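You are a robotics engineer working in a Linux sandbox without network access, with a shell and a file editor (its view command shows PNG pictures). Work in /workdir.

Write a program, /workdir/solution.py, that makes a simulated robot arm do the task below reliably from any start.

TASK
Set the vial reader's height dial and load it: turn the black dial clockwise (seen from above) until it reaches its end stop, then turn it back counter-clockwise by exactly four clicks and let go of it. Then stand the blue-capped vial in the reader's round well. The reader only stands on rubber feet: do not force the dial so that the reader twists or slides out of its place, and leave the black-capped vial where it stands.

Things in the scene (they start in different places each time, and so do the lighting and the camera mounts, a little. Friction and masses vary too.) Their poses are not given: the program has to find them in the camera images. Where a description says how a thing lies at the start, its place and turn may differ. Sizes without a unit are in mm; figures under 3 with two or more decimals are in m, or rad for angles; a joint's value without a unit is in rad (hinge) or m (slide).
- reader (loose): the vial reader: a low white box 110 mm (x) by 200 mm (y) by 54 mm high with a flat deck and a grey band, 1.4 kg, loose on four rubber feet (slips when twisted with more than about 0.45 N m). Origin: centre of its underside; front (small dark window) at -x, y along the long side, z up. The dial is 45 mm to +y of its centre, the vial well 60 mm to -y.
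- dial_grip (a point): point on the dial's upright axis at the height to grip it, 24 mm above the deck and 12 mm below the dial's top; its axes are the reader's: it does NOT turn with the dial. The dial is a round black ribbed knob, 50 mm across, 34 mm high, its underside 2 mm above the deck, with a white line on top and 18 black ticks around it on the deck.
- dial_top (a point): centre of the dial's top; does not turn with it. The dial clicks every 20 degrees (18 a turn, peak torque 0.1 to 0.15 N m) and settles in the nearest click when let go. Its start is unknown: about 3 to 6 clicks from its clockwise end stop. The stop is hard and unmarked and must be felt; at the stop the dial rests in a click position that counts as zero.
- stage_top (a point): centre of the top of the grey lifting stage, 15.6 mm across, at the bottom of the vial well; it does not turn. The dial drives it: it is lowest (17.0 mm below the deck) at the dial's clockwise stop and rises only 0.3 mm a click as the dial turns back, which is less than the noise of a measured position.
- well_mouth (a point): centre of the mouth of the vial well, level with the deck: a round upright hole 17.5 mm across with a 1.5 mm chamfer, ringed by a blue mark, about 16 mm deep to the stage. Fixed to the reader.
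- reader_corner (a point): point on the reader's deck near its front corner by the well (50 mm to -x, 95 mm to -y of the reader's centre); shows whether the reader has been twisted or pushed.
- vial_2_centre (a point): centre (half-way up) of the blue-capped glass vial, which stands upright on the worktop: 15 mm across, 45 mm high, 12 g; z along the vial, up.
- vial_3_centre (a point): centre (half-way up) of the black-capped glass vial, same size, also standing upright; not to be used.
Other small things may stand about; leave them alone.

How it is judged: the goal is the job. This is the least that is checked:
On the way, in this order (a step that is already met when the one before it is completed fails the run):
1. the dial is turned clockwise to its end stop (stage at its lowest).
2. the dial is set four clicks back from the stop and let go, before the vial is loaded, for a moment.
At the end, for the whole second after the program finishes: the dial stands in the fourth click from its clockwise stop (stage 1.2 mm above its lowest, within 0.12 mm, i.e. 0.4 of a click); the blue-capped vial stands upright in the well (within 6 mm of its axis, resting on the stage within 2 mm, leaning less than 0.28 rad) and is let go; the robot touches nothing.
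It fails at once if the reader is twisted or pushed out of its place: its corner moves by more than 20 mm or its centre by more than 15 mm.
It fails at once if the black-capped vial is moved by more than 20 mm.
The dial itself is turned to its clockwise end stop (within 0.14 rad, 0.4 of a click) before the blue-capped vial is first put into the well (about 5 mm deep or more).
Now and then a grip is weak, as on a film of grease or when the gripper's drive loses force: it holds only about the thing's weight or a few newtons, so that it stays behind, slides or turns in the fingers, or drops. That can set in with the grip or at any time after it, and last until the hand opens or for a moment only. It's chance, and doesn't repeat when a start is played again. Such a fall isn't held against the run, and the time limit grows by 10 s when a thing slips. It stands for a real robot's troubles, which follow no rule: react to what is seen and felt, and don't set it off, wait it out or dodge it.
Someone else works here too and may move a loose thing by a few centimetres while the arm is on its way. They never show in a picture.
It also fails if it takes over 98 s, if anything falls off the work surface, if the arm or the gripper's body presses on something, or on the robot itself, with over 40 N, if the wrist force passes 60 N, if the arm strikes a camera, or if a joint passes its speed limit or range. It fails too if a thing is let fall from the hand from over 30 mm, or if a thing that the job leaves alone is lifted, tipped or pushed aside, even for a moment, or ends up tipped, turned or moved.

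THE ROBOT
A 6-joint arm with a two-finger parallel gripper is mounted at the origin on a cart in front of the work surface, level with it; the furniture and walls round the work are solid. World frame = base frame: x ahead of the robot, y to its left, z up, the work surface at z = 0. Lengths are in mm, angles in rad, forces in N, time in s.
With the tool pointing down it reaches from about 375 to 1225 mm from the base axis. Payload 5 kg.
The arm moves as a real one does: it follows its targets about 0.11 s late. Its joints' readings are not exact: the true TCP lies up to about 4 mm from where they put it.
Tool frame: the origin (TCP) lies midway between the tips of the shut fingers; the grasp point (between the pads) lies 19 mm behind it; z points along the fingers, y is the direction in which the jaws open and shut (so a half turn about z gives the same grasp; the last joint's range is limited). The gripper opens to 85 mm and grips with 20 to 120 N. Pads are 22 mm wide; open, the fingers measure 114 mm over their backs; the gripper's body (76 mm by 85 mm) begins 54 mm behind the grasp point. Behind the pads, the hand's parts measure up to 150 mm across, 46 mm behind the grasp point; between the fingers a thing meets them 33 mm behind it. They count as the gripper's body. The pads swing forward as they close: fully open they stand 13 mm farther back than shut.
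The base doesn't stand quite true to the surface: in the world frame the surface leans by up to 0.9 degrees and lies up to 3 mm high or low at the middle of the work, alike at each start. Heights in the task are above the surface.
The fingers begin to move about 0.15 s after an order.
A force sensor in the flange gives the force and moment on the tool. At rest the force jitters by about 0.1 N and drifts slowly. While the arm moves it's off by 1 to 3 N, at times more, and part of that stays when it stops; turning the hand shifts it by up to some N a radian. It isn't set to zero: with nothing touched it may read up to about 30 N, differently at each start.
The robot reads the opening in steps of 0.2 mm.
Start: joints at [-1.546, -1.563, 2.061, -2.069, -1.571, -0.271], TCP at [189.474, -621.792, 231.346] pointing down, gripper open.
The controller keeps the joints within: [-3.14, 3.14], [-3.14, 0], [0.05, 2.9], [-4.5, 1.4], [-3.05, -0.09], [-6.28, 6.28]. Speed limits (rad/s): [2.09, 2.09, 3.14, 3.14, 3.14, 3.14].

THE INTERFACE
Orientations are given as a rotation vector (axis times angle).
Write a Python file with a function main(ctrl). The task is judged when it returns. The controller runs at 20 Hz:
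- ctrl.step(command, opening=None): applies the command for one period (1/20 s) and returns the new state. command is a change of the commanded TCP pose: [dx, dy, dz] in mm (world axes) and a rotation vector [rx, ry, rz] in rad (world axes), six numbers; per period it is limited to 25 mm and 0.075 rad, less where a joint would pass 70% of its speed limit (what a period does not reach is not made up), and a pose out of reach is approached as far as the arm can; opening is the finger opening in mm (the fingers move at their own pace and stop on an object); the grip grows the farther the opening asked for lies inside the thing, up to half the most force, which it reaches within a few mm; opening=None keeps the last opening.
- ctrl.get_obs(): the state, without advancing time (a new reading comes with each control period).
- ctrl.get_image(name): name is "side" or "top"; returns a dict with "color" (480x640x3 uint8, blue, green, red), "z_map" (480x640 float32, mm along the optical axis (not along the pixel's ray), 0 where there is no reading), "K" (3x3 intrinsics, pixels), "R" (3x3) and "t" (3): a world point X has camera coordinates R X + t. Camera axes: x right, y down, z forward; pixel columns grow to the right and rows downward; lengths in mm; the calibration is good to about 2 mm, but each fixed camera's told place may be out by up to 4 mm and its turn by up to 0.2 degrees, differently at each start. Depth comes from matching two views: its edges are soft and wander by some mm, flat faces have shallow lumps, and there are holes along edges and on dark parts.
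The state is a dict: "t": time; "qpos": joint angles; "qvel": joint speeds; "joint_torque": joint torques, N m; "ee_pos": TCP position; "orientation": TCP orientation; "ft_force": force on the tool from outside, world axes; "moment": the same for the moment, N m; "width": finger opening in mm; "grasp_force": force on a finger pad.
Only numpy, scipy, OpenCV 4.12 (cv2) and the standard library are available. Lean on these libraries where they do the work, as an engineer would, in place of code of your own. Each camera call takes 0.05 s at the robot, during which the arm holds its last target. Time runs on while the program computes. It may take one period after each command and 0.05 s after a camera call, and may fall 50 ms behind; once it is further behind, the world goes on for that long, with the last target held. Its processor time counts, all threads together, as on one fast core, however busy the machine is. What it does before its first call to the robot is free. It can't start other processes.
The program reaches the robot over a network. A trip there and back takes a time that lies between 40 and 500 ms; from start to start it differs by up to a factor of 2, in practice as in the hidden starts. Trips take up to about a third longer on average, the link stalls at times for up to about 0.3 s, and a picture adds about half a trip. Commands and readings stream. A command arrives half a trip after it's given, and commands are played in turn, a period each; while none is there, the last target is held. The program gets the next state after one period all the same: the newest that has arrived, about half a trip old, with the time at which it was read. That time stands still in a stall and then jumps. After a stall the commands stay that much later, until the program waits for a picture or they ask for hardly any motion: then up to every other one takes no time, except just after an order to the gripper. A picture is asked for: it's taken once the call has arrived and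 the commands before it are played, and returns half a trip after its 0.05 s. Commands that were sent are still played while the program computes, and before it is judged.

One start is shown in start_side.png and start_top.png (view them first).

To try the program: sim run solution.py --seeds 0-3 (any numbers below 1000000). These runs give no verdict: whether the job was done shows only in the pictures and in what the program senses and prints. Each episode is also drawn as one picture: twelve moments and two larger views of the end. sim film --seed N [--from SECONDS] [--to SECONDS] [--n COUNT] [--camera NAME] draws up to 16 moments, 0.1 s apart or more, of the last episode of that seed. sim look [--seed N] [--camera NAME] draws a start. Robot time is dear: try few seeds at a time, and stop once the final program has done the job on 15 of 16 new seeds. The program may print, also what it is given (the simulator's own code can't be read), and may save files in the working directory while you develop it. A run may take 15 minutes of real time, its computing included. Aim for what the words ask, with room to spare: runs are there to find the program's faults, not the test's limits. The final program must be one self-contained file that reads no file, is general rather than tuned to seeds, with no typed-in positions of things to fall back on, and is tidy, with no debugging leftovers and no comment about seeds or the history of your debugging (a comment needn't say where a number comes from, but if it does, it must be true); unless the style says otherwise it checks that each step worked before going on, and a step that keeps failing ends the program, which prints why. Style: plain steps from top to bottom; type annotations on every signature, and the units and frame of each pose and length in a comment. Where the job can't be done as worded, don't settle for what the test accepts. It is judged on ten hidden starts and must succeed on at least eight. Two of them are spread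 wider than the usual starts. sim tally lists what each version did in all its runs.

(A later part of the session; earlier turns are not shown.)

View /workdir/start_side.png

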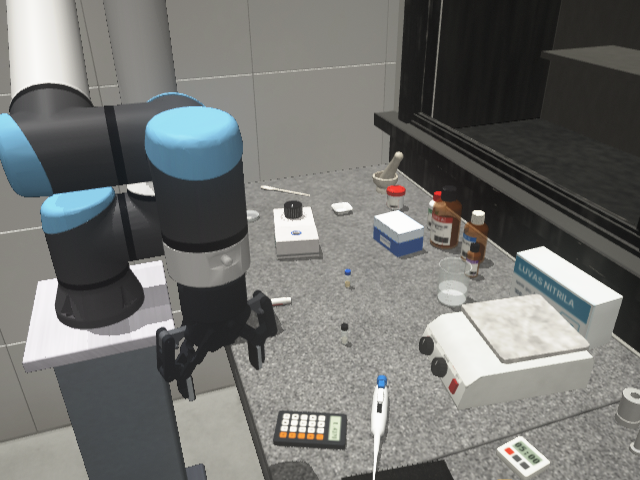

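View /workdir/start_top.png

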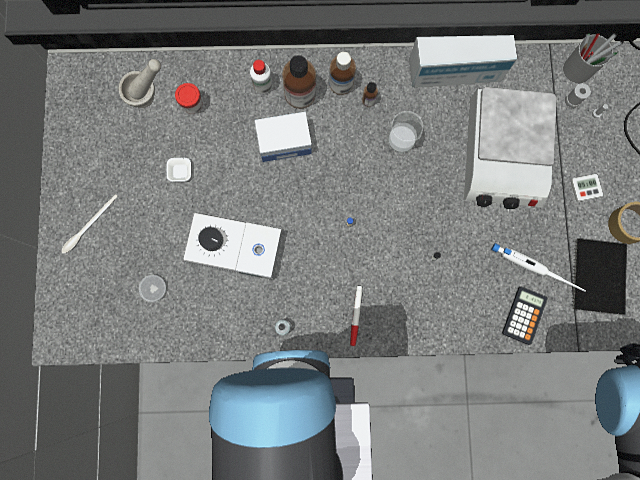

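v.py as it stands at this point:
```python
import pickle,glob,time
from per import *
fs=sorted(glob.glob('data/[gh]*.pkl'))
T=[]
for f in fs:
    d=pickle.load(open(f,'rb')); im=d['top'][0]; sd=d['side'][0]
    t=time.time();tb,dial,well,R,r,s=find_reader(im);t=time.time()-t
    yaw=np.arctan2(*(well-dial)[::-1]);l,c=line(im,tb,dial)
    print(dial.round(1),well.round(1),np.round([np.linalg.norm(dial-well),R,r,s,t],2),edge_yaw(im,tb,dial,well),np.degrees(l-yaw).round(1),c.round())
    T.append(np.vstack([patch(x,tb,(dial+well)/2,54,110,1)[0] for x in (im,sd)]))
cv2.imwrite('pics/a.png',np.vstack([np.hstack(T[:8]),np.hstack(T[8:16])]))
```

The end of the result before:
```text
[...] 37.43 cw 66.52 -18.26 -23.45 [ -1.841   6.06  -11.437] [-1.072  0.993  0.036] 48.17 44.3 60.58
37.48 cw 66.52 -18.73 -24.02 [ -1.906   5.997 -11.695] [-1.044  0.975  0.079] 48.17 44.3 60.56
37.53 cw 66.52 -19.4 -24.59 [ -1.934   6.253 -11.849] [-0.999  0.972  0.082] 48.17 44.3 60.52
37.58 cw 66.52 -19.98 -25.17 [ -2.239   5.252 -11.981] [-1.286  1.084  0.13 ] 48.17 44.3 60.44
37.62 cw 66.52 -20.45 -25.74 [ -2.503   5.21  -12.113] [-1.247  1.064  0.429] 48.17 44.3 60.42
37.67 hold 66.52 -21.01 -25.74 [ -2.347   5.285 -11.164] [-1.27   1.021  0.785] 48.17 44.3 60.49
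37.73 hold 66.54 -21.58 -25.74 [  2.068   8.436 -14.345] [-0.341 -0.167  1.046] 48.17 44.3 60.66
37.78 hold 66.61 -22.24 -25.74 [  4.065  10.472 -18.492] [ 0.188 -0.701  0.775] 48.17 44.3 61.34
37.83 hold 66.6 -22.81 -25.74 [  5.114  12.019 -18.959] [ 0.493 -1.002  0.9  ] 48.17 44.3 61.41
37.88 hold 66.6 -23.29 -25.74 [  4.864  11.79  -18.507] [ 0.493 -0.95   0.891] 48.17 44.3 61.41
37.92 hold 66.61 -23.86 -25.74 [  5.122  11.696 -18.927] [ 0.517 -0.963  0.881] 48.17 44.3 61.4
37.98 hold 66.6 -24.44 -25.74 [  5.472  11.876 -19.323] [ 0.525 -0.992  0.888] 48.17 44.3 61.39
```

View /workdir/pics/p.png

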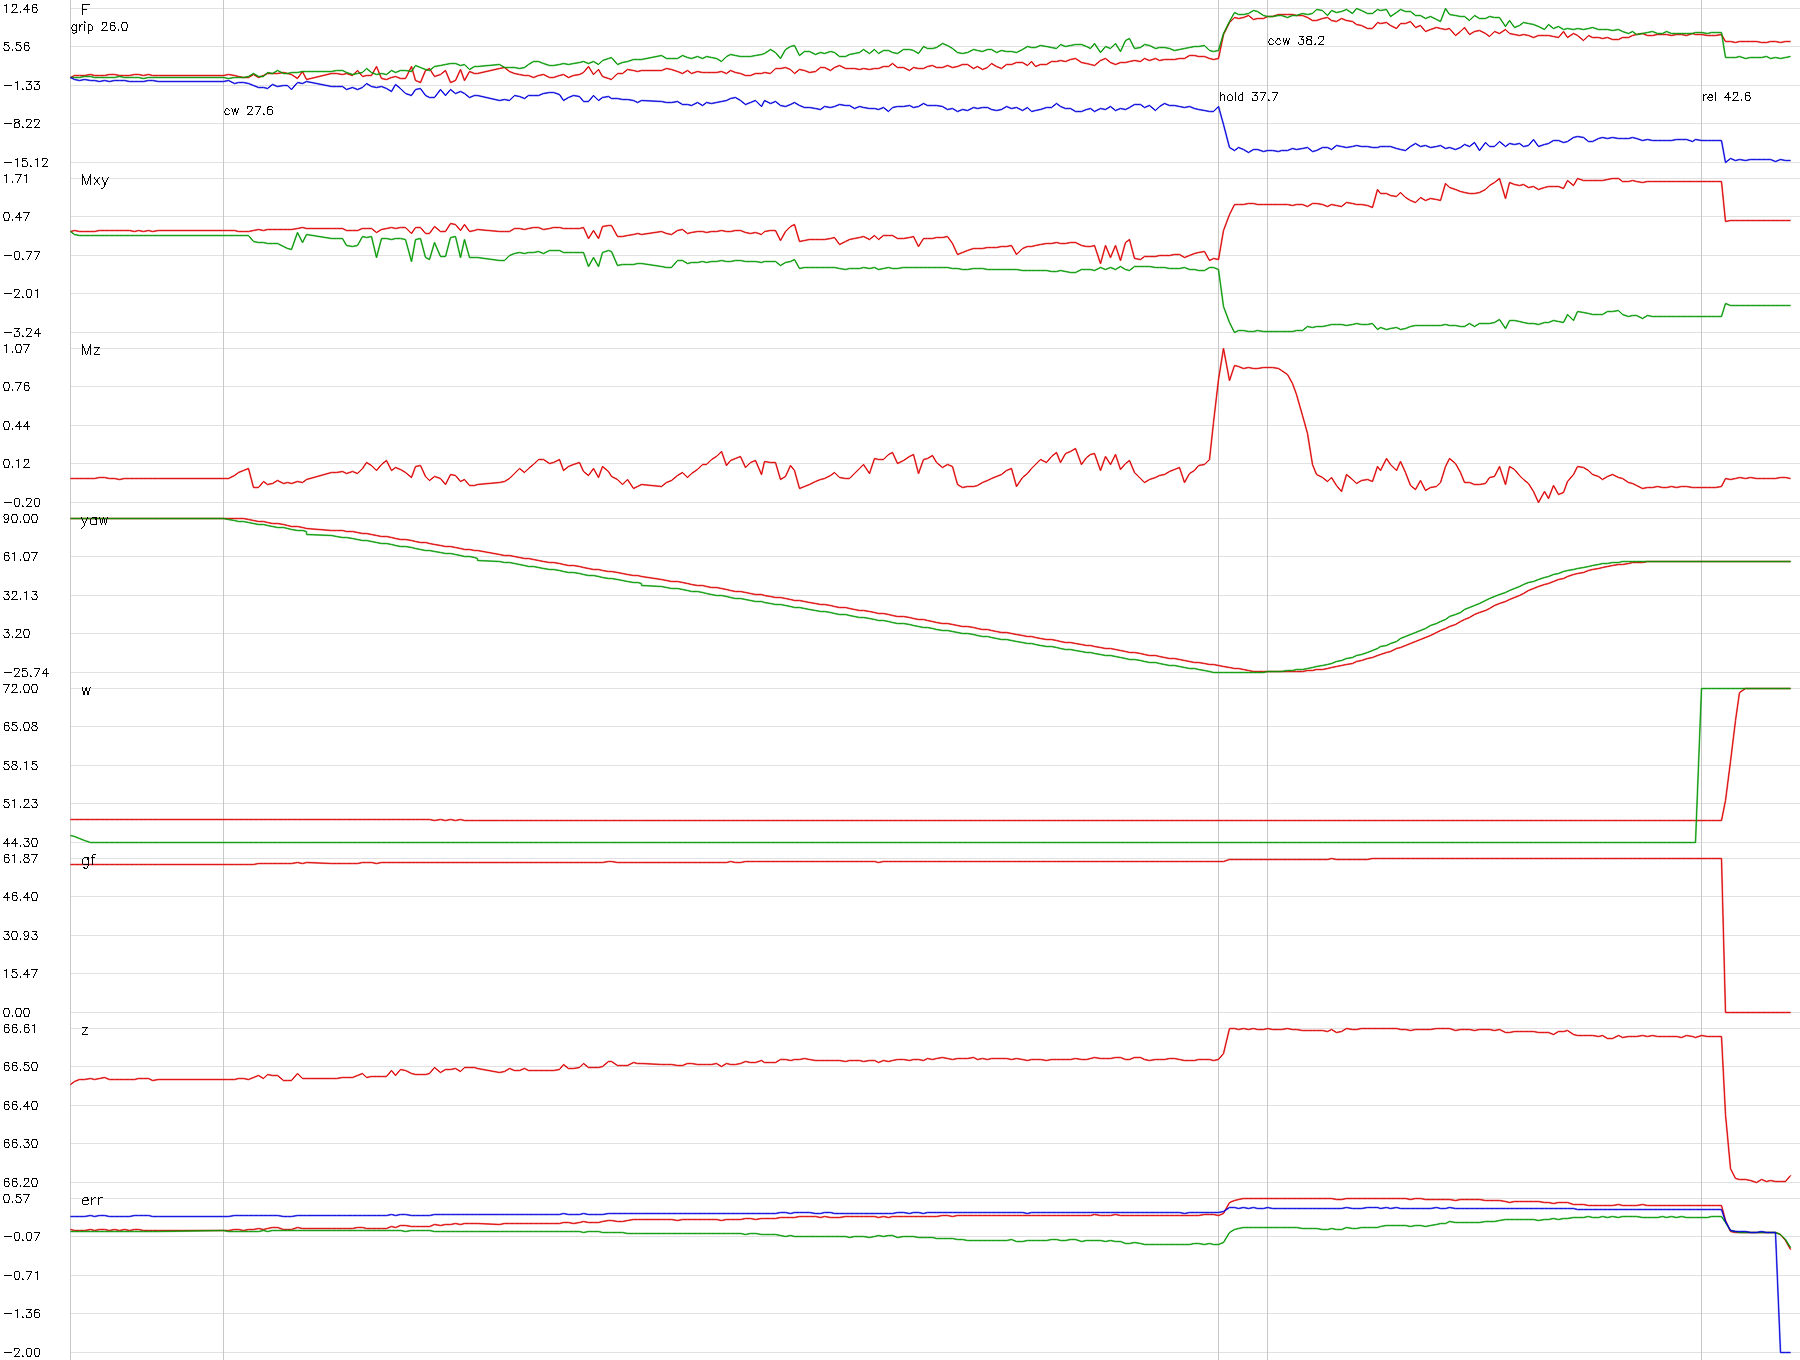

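```bash
cd /workdir; cat > solution.py <<'E'
"""Set the vial reader's dial four clicks back from its stop, then load the blue-capped vial.

Lengths are in mm, angles in rad, forces in N and moments in N m. Positions are in the world
(robot base) frame unless a comment says otherwise; a "height" is measured from the worktop.
"""
from dataclasses import dataclass
from typing import Any, Callable

import cv2
import numpy as np
from scipy.optimize import least_squares
from scipy.spatial.transform import Rotation

Array = np.ndarray
Picture = dict[str, Array]

# The things: sizes and heights in mm.
DECK_HEIGHT = 54.0
DIAL_TOP_HEIGHT = 90.0
DIAL_MID_HEIGHT = 73.0
DIAL_WIDTH = 50.0
DIAL_TO_WELL = 105.0
RING_RADIUS = 12.4                  # of the blue mark round the well
WELL_DEPTH = 15.8                   # deck to stage, with the dial set
VIAL_WIDTH = 15.0
VIAL_LENGTH = 45.0
CAP_CENTRE = 41.0                   # from the vial's foot
CLICK = np.radians(20.0)            # rad
CLICKS_BACK = 4

# The hand: positions and heights of the TCP, in mm.
PERIOD = 0.05                       # s
LOOK_POSITION = np.array([330.0, -520.0, 480.0])   # hides the work from neither camera
TRAVEL_HEIGHT = 135.0               # a carried vial clears the dial
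DIAL_GRIP_HEIGHT = 66.0
VIAL_GRIP_HEIGHT = 26.0             # above the vial's foot
DIAL_OPENING = 76.0                 # finger opening
VIAL_OPENING = 32.0                 # finger opening
STOP_MOMENT = 0.27                  # N m above the running mean: more than a click can give
TRIES = 4


class Failure(Exception):
    """A step that cannot be completed; the message says why."""


def direction(angle: float | Array) -> Array:
    """Unit vector(s) in the world xy plane at an angle (rad) from x."""
    return np.stack([np.cos(angle), np.sin(angle)], axis=-1)


def bearing(vector: Array) -> float:
    """Angle (rad) of a world vector from x, about z."""
    return float(np.arctan2(vector[1], vector[0]))


def wrap(angle: float, period: float = 2 * np.pi) -> float:
    """The angle (rad) brought to within half a period of zero."""
    return (angle + period / 2) % period - period / 2


@dataclass
class Worktop:
    """The work surface, z = slope . (xy - middle), in mm in the world frame."""
    slope: Array
    middle: Array

    def at(self, xy: Array, height: float | Array) -> Array:
        """World point(s) at a height (mm) above the surface."""
        xy = np.asarray(xy)[..., :2]
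        z = (xy - self.middle) @ self.slope + height
        return np.concatenate([np.broadcast_to(xy, z.shape + (2,)), z[..., None]], axis=-1)

    def height(self, point: Array) -> Array:
        """Height (mm) of world point(s) above the surface."""
        return point[..., 2] - (point[..., :2] - self.middle) @ self.slope

    def up(self) -> Array:
        """Unit normal, world frame."""
        normal = np.append(-self.slope, 1.0)
        return normal / np.linalg.norm(normal)

    def hand(self, yaw: float, tilt: float = 0.0) -> Rotation:
        """World orientation of the hand pointing at the surface, its x axis at `yaw` (rad).

        A positive `tilt` (rad, about the jaws' axis) leans the wrist towards `yaw`.
        """
        lean = Rotation.from_rotvec(np.cross([0.0, 0.0, 1.0], self.up()))
        return lean * Rotation.from_euler("xyz", [np.pi, tilt, yaw])


# ---------------------------------------------------------------- seeing

def eye(picture: Picture) -> Array:
    """The camera's centre (mm, world)."""
    return -picture["t"] @ picture["R"]


def rays(picture: Picture, pixels: Array) -> Array:
    """World directions through pixels (column, row), scaled to 1 mm along the optical axis."""
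    ones = np.ones(pixels.shape[:-1] + (1,))
    return np.concatenate([pixels, ones], axis=-1) @ (np.linalg.inv(picture["K"]).T @ picture["R"])


def cast(picture: Picture, top: Worktop, pixel: Array, height: float) -> Array:
    """World xy (mm) at which a pixel's ray is at the given height."""
    start, ray = eye(picture), rays(picture, pixel)
    above = top.height(start)
    return (start + ray * (height - above) / (top.height(start + ray) - above))[:2]


def sample(picture: Picture, points: Array) -> Array:
    """Colours (blue, green, red) seen at a 2-D grid of world points (mm)."""
    image = (points @ picture["R"].T + picture["t"]) @ picture["K"].T
    pixels = (image[..., :2] / image[..., 2:]).astype(np.float32)
    return cv2.remap(picture["color"], pixels, None, cv2.INTER_LINEAR).astype(np.float32)


def polar(picture: Picture, top: Worktop, xy: Array, height: float, radii: Array, angles: Array) -> Array:
    """Colours on level circles (rows: radii in mm, columns: angles in rad) about a world xy."""
    return sample(picture, top.at(xy + radii[:, None, None] * direction(angles), height))


def blueness(colour: Array) -> Array:
    """About 0 for grey and 0.5 for the cap, in light as in shade; negative for warm colours."""
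    blue, red = colour[..., 0].astype(np.float32), colour[..., 2].astype(np.float32)
    return (blue - red) / (blue + red + 30.0)


def point_cloud(picture: Picture) -> Array:
    """World point (mm) of each pixel; NaN where there is no depth."""
    rows, columns = np.indices(picture["z_map"].shape)
    depth = np.where(picture["z_map"] > 0, picture["z_map"], np.nan)
    return eye(picture) + rays(picture, np.stack([columns, rows], axis=-1)) * depth[..., None]


def fit_worktop(cloud: Array) -> tuple[Worktop, float]:
    """The worktop's lean, and the height (mm) at which the depth map wrongly puts it."""
    points = cloud[::5, ::5].reshape(-1, 3)
    points = points[np.abs(points[:, 2]) < 25.0]
    if len(points) < 500:
        raise Failure("the worktop is not in view")
    middle = np.median(points[:, :2], axis=0)
    terms = np.column_stack([points[:, :2] - middle, np.ones(len(points))])
    plane = least_squares(lambda p: terms @ p - points[:, 2], np.zeros(3), loss="cauchy", f_scale=3.0).x
    return Worktop(plane[:2], middle), float(plane[2])


def fit_outline(strength: Array, radii: Array, angles: Array) -> Array:
    """Offset (mm, world xy) of the centre of the ridge that runs round a polar picture."""
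    weight = np.clip(strength - 0.5 * strength.max(axis=0), 0.0, None) + 1e-9
    radius = radii @ weight / weight.sum(axis=0)
    terms = np.column_stack([direction(angles), np.ones(len(angles)), direction(2 * angles)])
    guess = np.array([0.0, 0.0, np.median(radius), 0.0, 0.0])
    return least_squares(lambda p: terms @ p - radius, guess, lambda p: terms, loss="cauchy", f_scale=0.5).x[:2]


def find_ring(picture: Picture, top: Worktop, near: Array, reach: int) -> tuple[Array, float]:
    """World xy (mm) and contrast of the well's blue ring, within `reach` mm of `near` on each axis."""
    half = 19
    steps = np.arange(-reach - half, reach + half + 1.0)
    colour = sample(picture, top.at(near + np.stack(np.meshgrid(steps, steps), axis=-1), DECK_HEIGHT))
    radius = np.hypot(*np.mgrid[-half:half + 1, -half:half + 1])
    on = np.abs(radius - RING_RADIUS) < 2.0
    off = (np.abs(radius - RING_RADIUS) > 5.0) & (radius <= half)
    template = (on / on.sum() - off / off.sum()).astype(np.float32)
    score = cv2.matchTemplate(np.clip(blueness(colour), 0.0, 0.3), template, cv2.TM_CCORR)
    _, contrast, _, place = cv2.minMaxLoc(score)
    return near + np.array(place) - reach, contrast


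def find_reader(picture: Picture, top: Worktop, heights: Array) -> tuple[Array, Array]:
    """World xy (mm) of the dial's axis and of the well's, from the top camera."""
    around = np.linspace(0.0, 2 * np.pi, 72, endpoint=False)
    brightness = picture["color"].max(axis=2)
    knob = ~(heights < DECK_HEIGHT + 12.0) & ~(heights > DIAL_TOP_HEIGHT + 20.0) & (brightness < 110)
    knob = cv2.morphologyEx(knob.astype(np.uint8), cv2.MORPH_CLOSE, np.ones((3, 3), np.uint8))
    _, _, stats, centres = cv2.connectedComponentsWithStats(knob)
    for area, pixel in zip(stats[1:, cv2.CC_STAT_AREA], centres[1:]):
        if not 150 < area < 800:
            continue
        dial = cast(picture, top, pixel, DIAL_MID_HEIGHT)
        deck = polar(picture, top, dial, DECK_HEIGHT, np.array([43.0]), around)
        if np.mean(deck.max(axis=2) > 130) < 0.7:
            continue
        radii = np.arange(18.0, 36.0, 0.25)
        for _ in range(3):
            grey = polar(picture, top, dial, DIAL_MID_HEIGHT, radii, around).mean(axis=2)
            dial = dial + fit_outline(np.gradient(grey, axis=0) / (grey + 60.0), radii, around)
        spots = dial + DIAL_TO_WELL * direction(around)
        well, contrast = max((find_ring(picture, top, spot, 5) for spot in spots), key=lambda ring: ring[1])
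        radii = np.arange(8.0, 17.0, 0.25)
        for _ in range(2):
            well = well + fit_outline(blueness(polar(picture, top, well, DECK_HEIGHT, radii, around)), radii, around)
        if contrast > 0.04 and abs(np.linalg.norm(well - dial) - DIAL_TO_WELL) < 3.0:
            return dial, well
    raise Failure("the reader is not in view")


def find_line(picture: Picture, top: Worktop, dial: Array) -> float:
    """World bearing (rad) of the white line on the dial at world xy `dial`."""
    angles = np.radians(np.arange(360.0))
    grey = polar(picture, top, dial, DIAL_TOP_HEIGHT, np.arange(9.0, 20.0), angles).mean(axis=(0, 2))
    return bearing(np.clip(grey - (np.median(grey) + grey.max()) / 2, 0.0, None) @ direction(angles))


def blue_spots(picture: Picture) -> list[Array]:
    """Centres (column, row) of the small, compact, strongly blue patches in a picture."""
    blue = blueness(picture["color"])
    _, labels, stats, _ = cv2.connectedComponentsWithStats((blue > 0.22).astype(np.uint8))
    spots = []
    for label, (left, upper, width, height, area) in enumerate(stats):
        if 8 <= area <= 160 and max(width, height) <= 16 and area > 0.5 * width * height:
            box = np.s_[upper:upper + height, left:left + width]
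            moments = cv2.moments(np.where(labels[box] == label, blue[box], 0.0).astype(np.float32))
            spots.append(np.array([left + moments["m10"] / moments["m00"], upper + moments["m01"] / moments["m00"]]))
    return spots
E
cat > v.py <<'E'
import pickle,glob,time
from solution import *
np.set_printoptions(precision=1,suppress=True)
for f in sorted(glob.glob('data/[gh]*.pkl')):
    d=pickle.load(open(f,'rb')); im=d['top'][0]; sd=d['side'][0]
    t=time.process_time();c=point_cloud(im);top,b=fit_worktop(c);t1=time.process_time()-t
    dial,well=find_reader(im,top,top.height(c)-b);t=time.process_time()-t
    r,cs=find_ring(sd,top,well,25)
    print(np.degrees(top.slope)*10,top.middle,dial,well,round(np.linalg.norm(dial-well),1),round(find_ring(im,top,well,3)[1],2),'side',r-well,round(cs,3),[round(np.degrees(find_line(i,top,dial)-bearing(well-dial))) for i in d['top']],round(t1,2),round(t,2))
    for s in blue_spots(im):
        xy=cast(im,top,s,43)
        g=polar(im,top,xy,43,np.arange(10,20.),np.arange(0,6.28,.2))
        best=None
        for q in blue_spots(sd):
            A=np.c_[rays(im,s),-rays(sd,q)];l,res=np.linalg.lstsq(A,eye(sd)-eye(im)-top.at(r,54)+top.at(well,54),rcond=None)[:2]
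            if best is None or res[0]<best[0]: best=(res[0],top.height(eye(im)+l[0]*A[:,0]))
        print('     ',xy,round(np.mean(g.min(2)>1.45*np.median(im['color'])),2),round(np.mean(blueness(g)>.15),2),round(best[0]**.5,1),round(best[1],1))
E
python3 v.py
```

```text
[4.6 1. ] [566.7 -53.3] [526.2 211.8] [548.9 110. ] 104.3 0.15 side [-6. -3.] 0.091 [22, 22] 0.89 1.25
      [ 896.3 -464.1] 0.0 0.1 304.7 294.7
      [ 595.  -170.6] 0.0 0.0 0.5 40.2
      [ 488.1 -453.1] 0.12 0.04 0.7 13.2
      [ 479.  -479.2] 0.49 0.0 2.0 33.4
      [221.6  54.5] 0.31 0.51 434.9 59.1
[4.  2.5] [546.7 -57.5] [593.2 182.9] [612.1  79.6] 105.0 0.14 side [  4. -12.] 0.055 [-8, -8] 0.74 1.11
      [ 884.2 -119. ] 0.0 0.08 357.4 -202.5
      [ 483.6 -448.2] 0.1 0.03 0.6 14.2
      [ 474.4 -473.8] 0.35 0.0 1.3 34.9
      [ 465.5 -199.4] 0.0 0.0 0.0 41.2
      [ 136.6 -645.2] 0.0 0.48 170.9 314.0
[5.4 1.8] [554.7 -66.4] [626.  141.7] [627.1  36.6] 105.1 0.14 side [-2.  6.] 0.064 [7, 7] 0.44 0.77
      [ 625.3 -260.2] 0.0 0.0 0.5 38.7
      [ 489.2 -453.3] 0.11 0.03 1.1 10.0
      [ 480.3 -478.7] 0.46 0.0 3.1 30.3
[ 3.3 -0.3] [567.1 -67.1] [524.9  79.1] [552.8 -22.1] 105.0 0.12 side [-1. -5.] 0.074 [-20, -20] 0.04 0.36
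      [ 486.7 -457.2] 0.11 0.05 0.6 15.0
      [ 478.  -482.9] 0.42 0.0 0.3 35.4
      [ 460.3 -258.6] 0.0 0.0 0.3 41.5
[3.4 1.1] [552.7 -60.2] [582.5 154.4] [589.8  50. ] 104.6 0.18 side [ 2. -4.] 0.08 [8] 0.05 0.32
      [ 886.8 -466.4] 0.0 0.1 366.1 314.0
      [ 881.8 -122.2] 0.0 0.08 344.5 105.4
      [ 497.6 -197.9] 0.0 0.0 0.7 39.2
      [ 480.5 -451.6] 0.11 0.02 2.1 10.3
      [ 470.9 -477. ] 0.41 0.0 4.0 31.0
[3.2 2.1] [569.2 -58.9] [521.1 225.5] [480.  128.7] 105.1 0.16 side [-1. -8.] 0.091 [6] 0.03 0.31
      [ 485.4 -451.8] 0.08 0.01 2.2 15.8
      [ 476.3 -476.9] 0.36 0.0 0.5 35.6
      [473.8 -86.6] 0.0 0.0 1.2 41.0
[3.8 1. ] [568.2 -66. ] [501.  111.3] [502.8   6.6] 104.8 0.17 side [-0.  4.] 0.112 [-24] 0.05 0.39
      [ 592.7 -317.3] 0.0 0.0 1.4 37.6
      [ 483.9 -452.5] 0.09 0.02 1.5 8.7
      [ 475.  -478.1] 0.37 0.0 3.8 28.8
      [ 145.6 -642.5] 0.0 0.44 8.5 484.0
[3.8 1.3] [568.  -66.9] [497. 145.] [526.7  44.4] 104.9 0.15 side [ 1. -9.] 0.047 [23] 0.04 0.35
      [ 888.1 -124.8] 0.0 0.08 11.8 58.3
      [ 484.4 -454.2] 0.1 0.02 0.1 14.6
      [ 475.6 -479.9] 0.4 0.0 2.0 35.3
      [ 451.2 -328.5] 0.0 0.0 0.3 41.9
[5.2 0.7] [553.6 -61. ] [595.9 212.2] [589.1 107.5] 105.0 0.15 side [-3. -0.] 0.089 [-23] 0.04 0.4
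      [709.2  53.2] 0.06 0.23 42.4 -146.5
      [ 671.3 -196. ] 0.0 0.0 1.4 39.0
      [ 488.2 -454.5] 0.09 0.02 0.8 12.4
      [ 478.6 -479.7] 0.38 0.0 2.0 32.0
      [141.3   7. ] 0.0 1.0 548.0 -109.1
      [ 91.9 124.9] 0.0 1.0 646.4 212.0
[6.7 1.5] [564.5 -51.5] [559.8 155.8] [570.6  51.4] 105.0 0.19 side [-5. -1.] 0.094 [-9] 0.04 0.65
      [ 540.5 -445.7] 0.0 0.0 0.2 41.6
      [ 488.8 -452.7] 0.1 0.04 0.1 13.9
      [ 479.8 -478.6] 0.38 0.0 1.3 33.4
      [ 139.4 -723.5] 0.0 1.0 220.3 234.3
      [108.3  97.2] 0.0 1.0 636.4 -77.5
      [65.4 95.5] 0.0 1.0 671.5 -19.2
[3.7 2.7] [576.4 -74.3] [566.9 127.3] [519.2  33.5] 105.2 0.12 side [-1.  4.] 0.05 [3] 0.04 0.3
      [ 888.  -119.8] 0.0 0.1 352.2 -206.2
      [ 485.9 -451.2] 0.09 0.04 1.2 10.9
      [ 476.7 -477.3] 0.39 0.0 2.8 31.8
      [435.4 -88.1] 0.0 0.0 0.8 42.7
[5.5 2.2] [556.  -66.3] [642.2 142. ] [587.7  52.7] 104.6 0.17 side [-6. -4.] 0.087 [-6] 0.04 0.35
      [ 893.2 -466.1] 0.0 0.1 376.0 140.2
      [ 485.  -451.5] 0.1 0.03 2.3 14.3
      [ 475.9 -477. ] 0.38 0.0 4.7 34.6
      [ 441.5 -242.5] 0.0 0.0 1.4 41.2
      [249.2  99.3] 0.0 0.34 299.8 -137.9
[5.3 0.2] [555.4 -53.2] [562.2   7.3] [564.9 -97.9] 105.2 0.15 side [2. 3.] 0.103 [29] 0.49 1.16
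      [ 488.6 -456.6] 0.1 0.02 2.0 12.7
      [ 479.1 -481.8] 0.41 0.0 0.1 32.9
      [ 406.8 -350.1] 0.0 0.0 1.2 40.1
      [228.7 106.7] 0.0 0.6 343.0 -237.5
      [231.4  48.4] 0.08 0.51 313.1 -197.1
[4.4 0.9] [570.6 -29.1] [523.4  -9.1] [ 495.3 -110. ] 104.7 0.15 side [-10.  -1.] 0.094 [13] 0.04 0.34
      [ 630.1 -212.5] 0.0 0.0 0.2 40.4
      [ 490.5 -452.4] 0.11 0.02 1.1 12.4
      [ 481.4 -477.8] 0.41 0.0 3.6 32.1
      [249.  134.5] 0.0 0.52 502.4 2.5
      [ 181.7 -644. ] 0.0 0.47 223.4 187.1
[4.1 0.7] [569.6 -41.2] [443.5  22.5] [487.2 -73.1] 105.2 0.13 side [ -2. -11.] 0.093 [6] 0.04 0.37
      [ 531.9 -333.6] 0.0 0.0 0.8 41.0
      [ 485.  -448.9] 0.09 0.02 0.3 13.5
      [ 476.4 -474.8] 0.4 0.0 1.6 34.3
[2.5 0.6] [566.8 -38.1] [514.4  30.4] [473.8 -66. ] 104.7 0.12 side [7. 5.] 0.068 [-19] 0.05 0.35
      [ 568.5 -290.7] 0.0 0.0 1.2 39.6
      [ 480.3 -453.9] 0.12 0.03 1.7 10.4
      [ 471.  -479.5] 0.43 0.0 3.5 30.3
      [262.5  32.2] 0.0 0.44 231.4 294.9
      [228.8   0.7] 0.3 0.54 202.5 296.9
      [226.9 -21.9] 0.12 0.53 199.9 302.8
```

```bash
cd /workdir; python3 - <<'E'
s=open('solution.py').read()
old=s[s.index("def find_ring("):s.index("def find_reader(")]
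new='''def find_ring(picture: Picture, top: Worktop, near: Array, least: float, most: float) -> tuple[Array, float]:
    """World xy (mm) and contrast of the well's blue ring, between `least` and `most` mm from `near`."""
    half, reach = 19, int(most)
    steps = np.arange(-reach - half, reach + half + 1.0)
    colour = sample(picture, top.at(near + np.stack(np.meshgrid(steps, steps), axis=-1), DECK_HEIGHT))
    radius = np.hypot(*np.mgrid[-half:half + 1, -half:half + 1])
    on = np.abs(radius - RING_RADIUS) < 2.0
    off = (np.abs(radius - RING_RADIUS) > 5.0) & (radius <= half)
    template = (on / on.sum() - off / off.sum()).astype(np.float32)
    score = cv2.matchTemplate(np.clip(blueness(colour), 0.0, 0.3), template, cv2.TM_CCORR)
    distance = np.hypot(*np.mgrid[-reach:reach + 1, -reach:reach + 1])
    _, contrast, _, place = cv2.minMaxLoc(score, ((distance >= least) & (distance <= most)).astype(np.uint8))
    return near + np.array(place) - reach, contrast


'''
s=s.replace(old,new)
s=s.replace('''        spots = dial + DIAL_TO_WELL * direction(around)
        well, contrast = max((find_ring(picture, top, spot, 5) for spot in spots), key=lambda ring: ring[1])
''','''        well, contrast = find_ring(picture, top, dial, DIAL_TO_WELL - 3.0, DIAL_TO_WELL + 3.0)
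''')
s+='''

@dataclass
class Scene:
    """What the cameras show from the look position; places in mm in the world, as the top camera has it."""
    top: Worktop
    above: Picture
    side: Picture
    side_shift: Array               # added to the side camera's translation, makes it agree with the top one
    cloud: Array                    # world point of each pixel of `above`
    heights: Array                  # of each pixel of `above`
    dial: Array                     # xy
    well: Array                     # xy
    line: float                     # rad, the dial's white line against the reader's long axis


@dataclass
class Vial:
    """The blue-capped vial; mm in the world, as the top camera has it."""
    xy: Array                       # of its cap
    floor: float                    # height of what it rests on
    heading: float | None = None    # rad, bearing from foot to cap if it lies; None if it stands


def read_scene(above: Picture, side: Picture) -> Scene:
    """Find the worktop and the reader, and line the side camera up on the well."""
    cloud = point_cloud(above)
    top, depth_error = fit_worktop(cloud)
    heights = top.height(cloud) - depth_error
    dial, well = find_reader(above, top, heights)
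    well_from_side, _ = find_ring(side, top, well, 0.0, 25.0)
    shift = side["R"] @ (top.at(well_from_side, 0.0) - top.at(well, 0.0))
    line = wrap(find_line(above, top, dial) - bearing(well - dial))
    return Scene(top, above, {**side, "t": side["t"] + shift}, shift, cloud, heights, dial, well, line)


def cap_height(scene: Scene, pixel: Array, side_spots: list[Array]) -> float | None:
    """Height (mm) of a blue spot of the top picture by triangulation; None if the side picture lacks it."""
    ray, base = rays(scene.above, pixel), eye(scene.side) - eye(scene.above)
    height, least_miss = None, 7.0
    for spot in side_spots:
        both = np.column_stack([ray, -rays(scene.side, spot)])
        lengths = np.linalg.lstsq(both, base, rcond=None)[0]
        miss = np.linalg.norm(both @ lengths - base)
        found = float(scene.top.height(eye(scene.above) + lengths[0] * ray))
        if miss < least_miss and -10.0 < found < DECK_HEIGHT + VIAL_LENGTH + 10.0:
            height, least_miss = found, miss
    return height


def find_standing_vial(scene: Scene) -> Vial | None:
    """The lone blue spot that stands a vial's height above the bare worktop."""
    around = np.linspace(0.0, 2 * np.pi, 36, endpoint=False)
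    white = 1.45 * np.median(scene.above["color"][::4, ::4])
    side_spots = blue_spots(scene.side)
    found = []
    for pixel in blue_spots(scene.above):
        xy = cast(scene.above, scene.top, pixel, CAP_CENTRE + 2.0)
        colours = polar(scene.above, scene.top, xy, CAP_CENTRE, np.arange(10.0, 20.0), around)
        crowding = np.mean(colours.min(axis=2) > white) + np.mean(blueness(colours) > 0.2)
        distance = np.linalg.norm(scene.cloud[..., :2] - xy, axis=2)
        ground = scene.heights[(distance > 20.0) & (distance < 35.0)]
        peak = scene.heights[distance < 15.0].max(initial=0.0)
        if len(ground) < 50 or abs(np.median(ground)) > 10.0 or crowding > 0.2:
            continue
        height = cap_height(scene, pixel, side_spots)
        if height is not None and abs(height - CAP_CENTRE) < 10.0:
            found.append((crowding, xy))
        elif height is None and crowding < 0.03 and 18.0 < peak < VIAL_LENGTH + 10.0:
            found.append((1.0 + crowding, xy))
    return Vial(min(found, key=lambda entry: entry[0])[1], 0.0) if found else None


def cap_seen(side: Picture, top: Worktop, xy: Array, heights: Array) -> Array:
    """Blueness in a side picture at each of the heights (mm) on an upright line through a world xy."""
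    across = direction(bearing(xy - eye(side)[:2]) + np.pi / 2)
    places = xy + np.arange(-6.0, 6.1, 1.5)[:, None] * across
    blue = blueness(sample(side, top.at(places, heights[:, None])))
    return np.sort(blue, axis=1)[:, -3:].mean(axis=1)


def cap_in_well(side: Picture, scene: Scene) -> bool:
    """Whether a side picture shows the cap over the well, as low as it is with the vial on the stage."""
    heights = DECK_HEIGHT + np.arange(12.0, 60.0)
    blue = cap_seen(side, scene.top, scene.well, heights)
    weight = np.clip(blue - 0.6 * blue.max(), 0.0, None)
    seated = DECK_HEIGHT - WELL_DEPTH + CAP_CENTRE
    return bool(blue.max() > 0.2 and abs(heights @ weight / weight.sum() - seated) < WELL_DEPTH / 2)


def reader_moved(side: Picture, scene: Scene) -> bool:
    """Whether the well's ring is no longer where the scene has it, judged by a new side picture."""
    _, before = find_ring(scene.side, scene.top, scene.well, 0.0, 3.0)
    _, now = find_ring(side, scene.top, scene.well, 0.0, 5.0)
    return now < 0.4 * before


def vial_moved(side: Picture, scene: Scene, vial: Vial) -> bool:
    """Whether a standing vial's cap is no longer where the scene has it, judged by a new side picture."""
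    heights = vial.floor + CAP_CENTRE + np.arange(-8.0, 9.0)
    before, now = (cap_seen(picture, scene.top, vial.xy, heights) for picture in (scene.side, side))
    return bool(before.max() > 0.2 and now[np.argmax(before)] < 0.5 * before.max())


def hand_clearance(scene: Scene, vial: Vial, tcp: Array, hand: Rotation) -> float:
    """Least distance (mm) from the hand, open round the vial with its TCP at a world point, to other things."""
    distance = np.linalg.norm(scene.cloud[..., :2] - tcp[:2], axis=2)
    own = np.linalg.norm(scene.cloud[..., :2] - vial.xy, axis=2) < 22.0
    other = (distance < 220.0) & ~own & (scene.heights > vial.floor + 13.0)
    points = np.abs(hand.inv().apply(scene.top.at(scene.cloud[other], scene.heights[other]) - tcp)[:, None]
                    - [[0.0, 0.0, -10.0], [0.0, 0.0, -58.0], [0.0, 0.0, -140.0]])
    # Half sizes (mm, tool frame) of boxes round the fingers with the vial's body, the links, and the body.
    boxes = np.array([[11.0, VIAL_OPENING / 2 + 15.0, 30.0], [20.0, 70.0, 20.0], [43.0, 50.0, 67.0]])
    return float(np.linalg.norm(np.clip(points - boxes, 0.0, None), axis=2).min(initial=40.0))


# ---------------------------------------------------------------- moving

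class Arm:
    """Keeps the commanded TCP pose (mm, world) and the newest state of the robot."""

    def __init__(self, ctrl: Any) -> None:
        self.ctrl = ctrl
        self.state = ctrl.get_obs()
        self.position = np.array(self.state["ee_pos"], dtype=float)
        self.rotation = Rotation.from_rotvec(self.state["orientation"])
        self.offset = np.zeros(3)   # mm, world: a place as the arm has it, less the same as the top camera has it

    def step(self, position: Array | None = None, rotation: Rotation | None = None,
             opening: float | None = None) -> None:
        """Command a TCP pose (mm, world) and an opening (mm) for one period; None keeps the last one."""
        position = self.position if position is None else position
        rotation = self.rotation if rotation is None else rotation
        change = np.concatenate([position - self.position, (rotation * self.rotation.inv()).as_rotvec()])
        self.state = self.ctrl.step(change, opening)
        self.position, self.rotation = position, rotation

    def wait(self, done: Callable[[], bool], seconds: float) -> bool:
        """Hold still until `done`; False if that takes longer than `seconds`."""
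        for _ in range(round(seconds / PERIOD)):
            if done():
                return True
            self.step()
        return done()

    def turn_from(self, rotation: Rotation) -> Array:
        """Rotation vector (rad, world) from `rotation` to the hand's measured orientation."""
        return (Rotation.from_rotvec(self.state["orientation"]) * rotation.inv()).as_rotvec()

    def arrived(self) -> bool:
        """Whether the arm rests at the commanded pose."""
        return bool(np.linalg.norm(self.state["ee_pos"] - self.position) < 0.8
                    and np.linalg.norm(self.turn_from(self.rotation)) < 0.005
                    and np.abs(self.state["qvel"]).max() < 0.02)

    def glide(self, position: Array, rotation: Rotation | None = None, opening: float | None = None,
              speed: float = 420.0) -> None:
        """Send a smooth straight move to a TCP pose (mm, world) at up to `speed` mm/s."""
        start, start_rotation = self.position, self.rotation
        turn = np.zeros(3) if rotation is None else (rotation * start_rotation.inv()).as_rotvec()
        distance, angle = np.linalg.norm(position - start), np.linalg.norm(turn)
        cruise = max(distance / speed, angle / 1.4, 0.15)
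        ramp = min(0.35, max(distance / cruise / 900.0, angle / cruise / 5.0, 0.1))
        pace = np.convolve(np.ones(int(np.ceil(cruise / PERIOD))), np.ones(int(np.ceil(ramp / PERIOD))))
        for share in np.cumsum(pace) / pace.sum():
            self.step(start + share * (position - start), Rotation.from_rotvec(share * turn) * start_rotation, opening)
            opening = None

    def move(self, position: Array, rotation: Rotation | None = None, opening: float | None = None,
             speed: float = 420.0) -> None:
        """Move to a TCP pose (mm, world) in free space and check that the arm gets there."""
        rotation = self.rotation if rotation is None else rotation
        for _ in range(2):
            self.glide(position, rotation, opening, speed)
            if self.wait(self.arrived, 2.0):
                return
            # The controller does not make up what it has cut short: go on from where the arm is.
            self.position = np.array(self.state["ee_pos"], dtype=float)
            self.rotation = Rotation.from_rotvec(self.state["orientation"])
        raise Failure(f"the arm does not reach {np.round(position)} mm")

    def rise(self, top: Worktop) -> None:
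        """Start straight up to the travel height, if the TCP is below it."""
        lack = TRAVEL_HEIGHT - top.height(self.position)
        if lack > 1.0:
            self.glide(self.position + lack * top.up(), speed=200.0)

    def open(self, opening: float) -> None:
        """Set the fingers to an opening (mm) at which they touch nothing, and check that they get there."""
        self.step(opening=opening)
        if not self.wait(lambda: abs(self.state["width"] - opening) < 1.0, 3.0):
            raise Failure(f"the fingers do not reach an opening of {opening:.0f} mm")

    def close(self, opening: float, lead: float) -> None:
        """Close towards an opening (mm), never asking for more than `lead` mm beyond the measured one."""
        for _ in range(round(8.0 / PERIOD)):
            asked = max(opening, self.state["width"] - lead)
            self.step(opening=asked)
            if asked == opening or self.state["grasp_force"] > 0.3:
                return

    def press(self, axis: Array, reach: float, force: float) -> bool:
        """Creep up to `reach` mm along a world axis until something pushes back with `force` N.

        The target never leads the measured position by much, which bounds the force however late the link is.
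        """
        start, rest = self.position, self.state["ft_force"]
        sent = 0.0
        for _ in range(round(20.0 / PERIOD)):
            gone = (self.state["ee_pos"] - start) @ axis
            if (rest - self.state["ft_force"]) @ axis > force:
                self.step(start + (gone - 0.2) * axis)
                return True
            if gone > reach - 0.4:
                return False
            sent = max(sent, min(sent + 0.4, gone + 1.3, reach))
            self.step(start + sent * axis)
        raise Failure("the arm does not advance")

    def side_picture(self, scene: Scene) -> Picture:
        """A new side picture, lined up as the scene's is."""
        picture = self.ctrl.get_image("side")
        return {**picture, "t": picture["t"] + scene.side_shift}


def look(arm: Arm, last: Scene | None) -> Scene:
    """Take the arm out of the cameras' way and read the scene."""
    if last is not None:
        arm.rise(last.top)
    yaw = bearing(LOOK_POSITION) / 2
    arm.glide(LOOK_POSITION, Rotation.from_euler("xz", [np.pi, yaw]))
    for _ in range(TRIES):
        try:
            scene = read_scene(arm.ctrl.get_image("top"), arm.ctrl.get_image("side"))
        except Failure as failure:
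            reason = failure
            continue
        arm.move(arm.position) if not arm.wait(arm.arrived, 2.0) else None
        return scene
    raise reason


# ---------------------------------------------------------------- the dial

def centre_on_dial(arm: Arm) -> None:
    """Close until one pad touches the dial, and shift the hand along the jaws so that both would."""
    jaws = arm.rotation.apply([0.0, 1.0, 0.0])
    rest = arm.state["ft_force"]
    arm.close(DIAL_WIDTH - 3.0, lead=1.6)
    if arm.state["grasp_force"] <= 0.3:
        raise Failure("the fingers do not find the dial")
    touch = arm.state["width"] + 0.3 * min(arm.state["grasp_force"], 4.0)   # the pads give 0.3 mm per N
    side = np.sign((arm.state["ft_force"] - rest) @ jaws)
    arm.move(arm.position + side * jaws * max(touch - DIAL_WIDTH, 0.0) / 2, opening=touch + 6.0)


def grip_dial(arm: Arm) -> bool:
    """Grip the dial, which is midway between the pads; False if the grip stays weak."""
    arm.close(DIAL_WIDTH - 1.0, lead=2.5)
    arm.step(opening=DIAL_WIDTH - 5.0)
    return arm.wait(lambda: arm.state["grasp_force"] > 40.0, 1.5)


def click_ripple(angles: Array, moments: Array) -> complex:
    """Size (N m) and phase of the clicks in the moments that resisted a turn through `angles` (rad).

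    The dial rests in a click wherever the angle times 2 pi / CLICK equals the phase.
    """
    phase = 2 * np.pi * angles / CLICK
    terms = np.column_stack([np.sin(phase), -np.cos(phase), np.ones(len(phase))])
    return complex(*np.linalg.lstsq(terms, moments, rcond=None)[0][:2])


def feel_for_stop(arm: Arm, axis: Array, free: float) -> float | None:
    """Turn the gripped dial clockwise about a world axis to its stop, which is at least `free` rad away.

    Returns the angle turned (rad), or None if the dial slips in the fingers. The stop can only be at a
    click, so near a click the target leads the measured angle by too little to twist the reader.
    """
    start, rest = arm.rotation, arm.state["moment"] @ axis
    creep, stride, margin = np.radians([1.0, 7.0, 3.0])
    angles, moments = [0.0], [0.0]
    sent = 0.0
    for _ in range(round(45.0 / PERIOD)):
        angle, moment = -arm.turn_from(start) @ axis, arm.state["moment"] @ axis - rest
        behind = angle - np.array(angles)
        if moment - np.mean(np.array(moments)[behind < CLICK]) > STOP_MOMENT:
            arm.step(rotation=Rotation.from_rotvec(-(angle - creep / 2) * axis) * start)
            return float(angle)
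        if angle > angles[-1] + creep / 2:
            grid = np.arange(angles[-1] + creep / 2, angle, creep / 2)
            moments.extend(np.interp(grid, [angles[-1], angle], [moments[-1], moment]))
            angles.extend(grid)
        safe = free
        if angle > 1.5 * CLICK:
            recent = angle - np.array(angles) < 1.5 * CLICK
            ripple = click_ripple(np.array(angles)[recent], np.array(moments)[recent])
            if abs(ripple) < 0.03 or angle > 8 * CLICK:
                return None
            past = wrap(angle - np.angle(ripple) * CLICK / (2 * np.pi), CLICK)
            if abs(past) > margin:
                safe = max(safe, angle + (-past) % CLICK - margin)
        sent = max(sent, min(sent + 0.025, angle + np.clip(safe - angle, creep, stride)))
        arm.step(rotation=Rotation.from_rotvec(-sent * axis) * start)
    raise Failure("the hand does not turn")


def turn_back(arm: Arm, axis: Array) -> bool:
    """Turn the gripped dial back from its stop about a world axis; True if each click is felt in its place."""
    start, goal = arm.rotation, CLICKS_BACK * CLICK
    angles, moments = [], []
    sent = 0.0
    for _ in range(round(8.0 / PERIOD)):
        sent = min(sent + 0.022, goal)
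        arm.step(rotation=Rotation.from_rotvec(sent * axis) * start)
        angles.append(arm.turn_from(start) @ axis)
        moments.append(-arm.state["moment"] @ axis)
        if angles[-1] > goal - 0.01:
            break
    grid = np.arange(np.radians(2.0), goal, np.radians(0.5))
    felt = np.interp(grid, np.maximum.accumulate(angles), moments)
    clicks = [click_ripple(grid[grid // CLICK == k], felt[grid // CLICK == k]) for k in range(CLICKS_BACK)]
    return all(click.real > 0.03 for click in clicks)


def reach_dial(arm: Arm, scene: Scene) -> Scene:
    """Bring the open fingers round the dial and centre them on it by touch, which also gives `arm.offset`."""
    for _ in range(TRIES):
        arm.move(scene.top.at(scene.dial, DIAL_TOP_HEIGHT + 20.0) + arm.offset, scene.top.hand(0.0), DIAL_OPENING)
        if not reader_moved(arm.side_picture(scene), scene):
            break
        print("The reader has been moved: looking again.")
        scene = look(arm, scene)
    else:
        raise Failure("the reader is never where it was seen")
    expected = scene.top.at(scene.dial, DIAL_GRIP_HEIGHT)
    opening = DIAL_WIDTH + 8.0 if arm.offset.any() else DIAL_OPENING - 6.0
    arm.move(expected + arm.offset, speed=100.0)
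    for yaw in (0.0, np.pi / 2):
        arm.move(arm.position, scene.top.hand(yaw), opening)
        arm.open(opening)
        centre_on_dial(arm)
    arm.offset = arm.position - expected
    return scene


def set_dial(arm: Arm, scene: Scene) -> Scene:
    """Turn the dial to its stop and four clicks back, let go, and check the result in a picture."""
    free = 2 * CLICK                # the stop is about three clicks away at least
    for _ in range(TRIES):
        scene = reach_dial(arm, scene)
        axis, line = scene.top.up(), scene.line
        for _ in range(TRIES):
            turned = feel_for_stop(arm, axis, free) if grip_dial(arm) else None
            done = turned is not None and turn_back(arm, axis)
            arm.open(DIAL_WIDTH + 10.0)
            free = 0.0
            if done:
                break
            print("The dial slipped in the fingers: gripping it again.")
            line = None             # no longer follows from the hand's turns
            arm.move(arm.position, scene.top.hand(np.pi / 2))
        else:
            raise Failure("the dial keeps slipping in the fingers")
        scene = look(arm, scene)
        if line is None or abs(wrap(line - turned + CLICKS_BACK * CLICK - scene.line)) < 0.6 * CLICK:
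            return scene
        print("The dial's line is not where the hand turned it: setting it again.")
    raise Failure("the dial does not end where it is turned to")


# ---------------------------------------------------------------- the vial

def grip_vial(arm: Arm) -> bool:
    """Close gently on the vial; False if it is not between the pads."""
    arm.close(VIAL_WIDTH - 2.0, lead=5.0)
    arm.step(opening=VIAL_WIDTH - 2.0)
    arm.wait(lambda: arm.state["grasp_force"] > 10.0, 1.2)
    return holding_vial(arm)


def holding_vial(arm: Arm) -> bool:
    """Whether something as thick as the vial is between the pads."""
    return bool(abs(arm.state["width"] - VIAL_WIDTH) < 3.0 and arm.state["grasp_force"] > 0.0)


def pick_vial(arm: Arm, scene: Scene, vial: Vial) -> bool:
    """Grip the standing vial twice, crosswise, which leaves it on the hand's axis, and lift it."""
    top = scene.top
    grip = top.at(vial.xy, vial.floor + VIAL_GRIP_HEIGHT)
    yaws = np.radians(np.arange(-90.0, 90.0, 10.0))
    clearance = np.array([hand_clearance(scene, vial, grip, top.hand(yaw)) for yaw in yaws]).reshape(2, -1)
    first = yaws[np.argmax(clearance.min(axis=0))]
    grip = grip + arm.offset
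    arm.glide(grip + (TRAVEL_HEIGHT - VIAL_GRIP_HEIGHT) * top.up(), top.hand(first), VIAL_OPENING)
    arm.move(grip + 55.0 * top.up())
    if vial_moved(arm.side_picture(scene), scene, vial):
        print("The vial has been moved: looking again.")
        return False
    arm.move(grip, speed=120.0)
    touched = grip_vial(arm)
    arm.open(VIAL_OPENING)
    if touched:
        arm.glide(grip + 30.0 * top.up())
        arm.glide(arm.position, top.hand(first + np.pi / 2))
        arm.move(grip, speed=120.0)
    if not (touched and grip_vial(arm)):
        print("The fingers missed the vial: looking again.")
        arm.open(VIAL_OPENING)
        return False
    arm.move(grip + (TRAVEL_HEIGHT - VIAL_GRIP_HEIGHT) * top.up(), speed=150.0)
    if not holding_vial(arm):
        print("The vial stayed behind: looking again.")
        arm.open(VIAL_OPENING)
        return False
    return True


def insert_vial(arm: Arm, scene: Scene) -> tuple[bool, Scene]:
    """Lower the held vial into the well until it rests on the stage; False if it is lost on the way."""
    for _ in range(TRIES):
        # The jaws stand across the side camera's view, so that it sees the cap between them.
        hand = scene.top.hand(bearing(scene.well - eye(scene.side)[:2]))
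        arm.move(scene.top.at(scene.well, TRAVEL_HEIGHT) + arm.offset, hand, speed=300.0)
        if not holding_vial(arm):
            return False, scene
        if not reader_moved(arm.side_picture(scene), scene):
            break
        print("The reader has been moved: looking again.")
        scene = look(arm, scene)
    else:
        raise Failure("the reader is never where it was seen")
    up = scene.top.up()
    mouth = scene.top.at(scene.well, DECK_HEIGHT + VIAL_GRIP_HEIGHT) + arm.offset
    search = [np.zeros(2)] + list(2.5 * direction(np.radians(np.arange(0.0, 360.0, 60.0))))
    for shift in search:
        arm.move(mouth + np.append(shift, 0.0) + 5.0 * up, speed=100.0)
        arm.press(-up, 5.0 + WELL_DEPTH + 3.0, force=3.0)
        if cap_in_well(arm.side_picture(scene), scene):
            return True, scene
        if not holding_vial(arm):
            return False, scene
        arm.move(arm.position + ((mouth - arm.position) @ up + 5.0) * up, speed=100.0)
    raise Failure("the vial does not go into the well")


def load_vial(arm: Arm, scene: Scene) -> None:
    """Stand the blue-capped vial in the well, let go, and check the result in a picture."""
    for _ in range(TRIES):
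        vial = find_standing_vial(scene)
        if vial is None:
            raise Failure("the blue-capped vial is not in view")
        if pick_vial(arm, scene, vial):
            seated, scene = insert_vial(arm, scene)
            arm.open(VIAL_OPENING)
            arm.move(arm.position + 60.0 * scene.top.up(), speed=150.0)
            if cap_in_well(arm.side_picture(scene), scene):
                return
            print("The vial is not in the well: looking again.")
        scene = look(arm, scene)
    raise Failure("the vial could not be loaded")


def main(ctrl: Any) -> None:
    """Do the job, or print why it had to be given up."""
    cv2.setNumThreads(1)
    arm = Arm(ctrl)
    try:
        scene = look(arm, None)
        scene = set_dial(arm, scene)
        load_vial(arm, scene)
        print("Done: the dial is set and the vial stands in the well.")
    except Failure as failure:
        print(f"Given up: {failure}.")
'''
open('solution.py','w').write(s)
E
cat > wrap.txt <<'E'

# ---- test instrumentation
import pickle as _pk, time as _tm
_main=main; _D={'log':[],'ims':[],'tag':'','ev':[]}
class _C:
    def __init__(s,c): s.c=c; s.op=85; s.s=c.get_obs(); s.p=np.array(s.s['ee_pos']); s.R=Rotation.from_rotvec(s.s['orientation'])
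    def get_obs(s): return s.c.get_obs()
    def step(s,cmd,opening=None):
        if opening is not None: s.op=opening
        s.s=s.c.step(cmd,_HOOK(s,opening)); s.p=s.p+cmd[:3]; s.R=Rotation.from_rotvec(cmd[3:])*s.R
        _D['log'].append(dict(s.s,cp=s.p,cr=s.R.as_rotvec(),tag=_D['tag'],op=s.op)); return s.s
    def get_image(s,n):
        im=s.c.get_image(n); _D['ims'].append((s.s['t'],_D['tag'],n,im)); return im
def _HOOK(s,o): return o
def _fmt(r):
    if isinstance(r,Scene):
        return f"dial {r.dial.round(1)} well {r.well.round(1)} yaw {np.degrees(bearing(r.well-r.dial)):.1f} line {np.degrees(r.line):.1f}"
    if isinstance(r,tuple): return r[0]
    return r
def _trace(n,show=True):
    f=globals()[n]
    def g(*a,**k):
        old=_D['tag']; _D['tag']=n; r=f(*a,**k); _D['tag']=old
        x=''
        if n=='reach_dial': x=a[0].offset.round(1); 
        elif n=='feel_for_stop' and r: x=round(np.degrees(r),1)
        elif n=='turn_back': x=(r,np.round(_D['ev'][-4:],2).tolist())
        elif n=='insert_vial': x=(_fmt(r),'depth',round(float(80-a[1].top.height(a[0].state['ee_pos'])),1))
        else: x=_fmt(r)
        if show: print(f"{_D['c'].s['t']:.1f} {n}: {x}")
        return r
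    globals()[n]=g
_cr=click_ripple
def click_ripple(a,m):
    r=_cr(a,m); _D['ev'].append(r); return r
for _n in ['look','reach_dial','feel_for_stop','turn_back','pick_vial','insert_vial','find_standing_vial','find_fallen_vial','stand_vial_up']:
    if _n in globals(): _trace(_n)
for _n in ['centre_on_dial','grip_dial','grip_vial']: _trace(_n,False)
def main(ctrl):
    c=_D['c']=_C(ctrl); key=int(abs(c.s['ft_force'][0])*1e3)
    try: _main(c)
    finally:
        print('log',key); _pk.dump((_D['log'],_D['ims']),open(f'data/r{key}.pkl','wb'))
E
cat > chk.py <<'E'
import pickle,glob,time
from solution import *
for f in sorted(glob.glob('data/[gh]*.pkl')):
    d=pickle.load(open(f,'rb')); t=time.time()
    s=read_scene(d['top'][0],d['side'][0]);t1=time.time(); v=find_standing_vial(s);t2=time.time()
    c=[hand_clearance(s,v,s.top.at(v.xy,26.),s.top.hand(y)) for y in np.radians(np.arange(-90,90,10))]
    print(s.well.round(),v.xy.round(),np.round(c).astype(int),np.round([t1-t,t2-t1,time.time()-t2],2))
E
python3 chk.py
```

```text
[549. 110.] [ 595. -171.] [40 40 40 40 40 40 40 40 40 40 40 40 40 40 40 40 40 40] [0.81 0.15 1.12]
[612.  80.] [ 466. -199.] [24 22 23 24 24 22 23 25 29 33 38 40 40 40 40 37 32 28] [0.49 0.14 1.01]
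[627.  37.] [ 625. -260.] [0 1 3 3 2 4 9 8 6 3 0 0 0 0 0 0 0 0] [0.29 0.09 0.97]
[553. -22.] [ 460. -259.] [11 11 10  8  6  3  0  0  0  0  0  0  0  0  1  5  8 10] [0.16 0.11 0.96]
[590.  50.] [ 498. -198.] [40 40 40 40 40 40 40 39 39 39 39 38 40 40 40 40 40 40] [0.18 0.18 1.01]
[480. 129.] [474. -87.] [19 19 21 21 19 20 22 27 32 36 39 40 40 39 36 31 26 22] [0.15 0.09 1.04]
[503.   7.] [ 593. -317.] [ 7  5  3  4  5  4  3  5 10 15 18 18 16 20 24 21 17 11] [0.14 0.12 1.  ]
[527.  44.] [ 451. -328.] [ 8  7  9 14 19 23 26 28 29 28 26 22 17 13 10  7  8  9] [0.16 0.12 0.82]
[589. 107.] [ 671. -196.] [15 27 37 40 40 40 40 40 40 37 27 17  8  6  7  8  6  7] [0.13 0.18 0.85]
[571.  51.] [ 540. -446.] [0 0 0 1 4 5 2 0 0 0 0 0 0 0 0 0 0 0] [0.17 0.14 0.87]
[519.  34.] [435. -88.] [40 40 40 40 40 40 40 40 40 40 40 40 40 40 40 40 40 40] [0.13 0.1  0.74]
[588.  53.] [ 441. -242.] [25 30 35 39 37 35 35 37 35 30 26 22 21 22 23 22 21 22] [0.13 0.15 1.02]
[565. -98.] [ 407. -350.] [40 40 40 40 40 40 40 40 40 40 40 40 40 40 40 40 40 40] [0.26 0.11 0.72]
[ 495. -110.] [ 630. -213.] [13 12 11  8  5  2  0  0  0  0  0  1  4  7 10 12 13 14] [0.13 0.15 0.79]
[487. -73.] [ 532. -334.] [ 1  4  7  9 11 11 10  9  7  4  1  0  0  0  0  0  0  0] [0.1  0.07 0.73]
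[474. -66.] [ 569. -291.] [ 3  4  4  4  3  5  8  8  8  6  9 15 19 23 20 16 11  8] [0.13 0.17 0.74]
```

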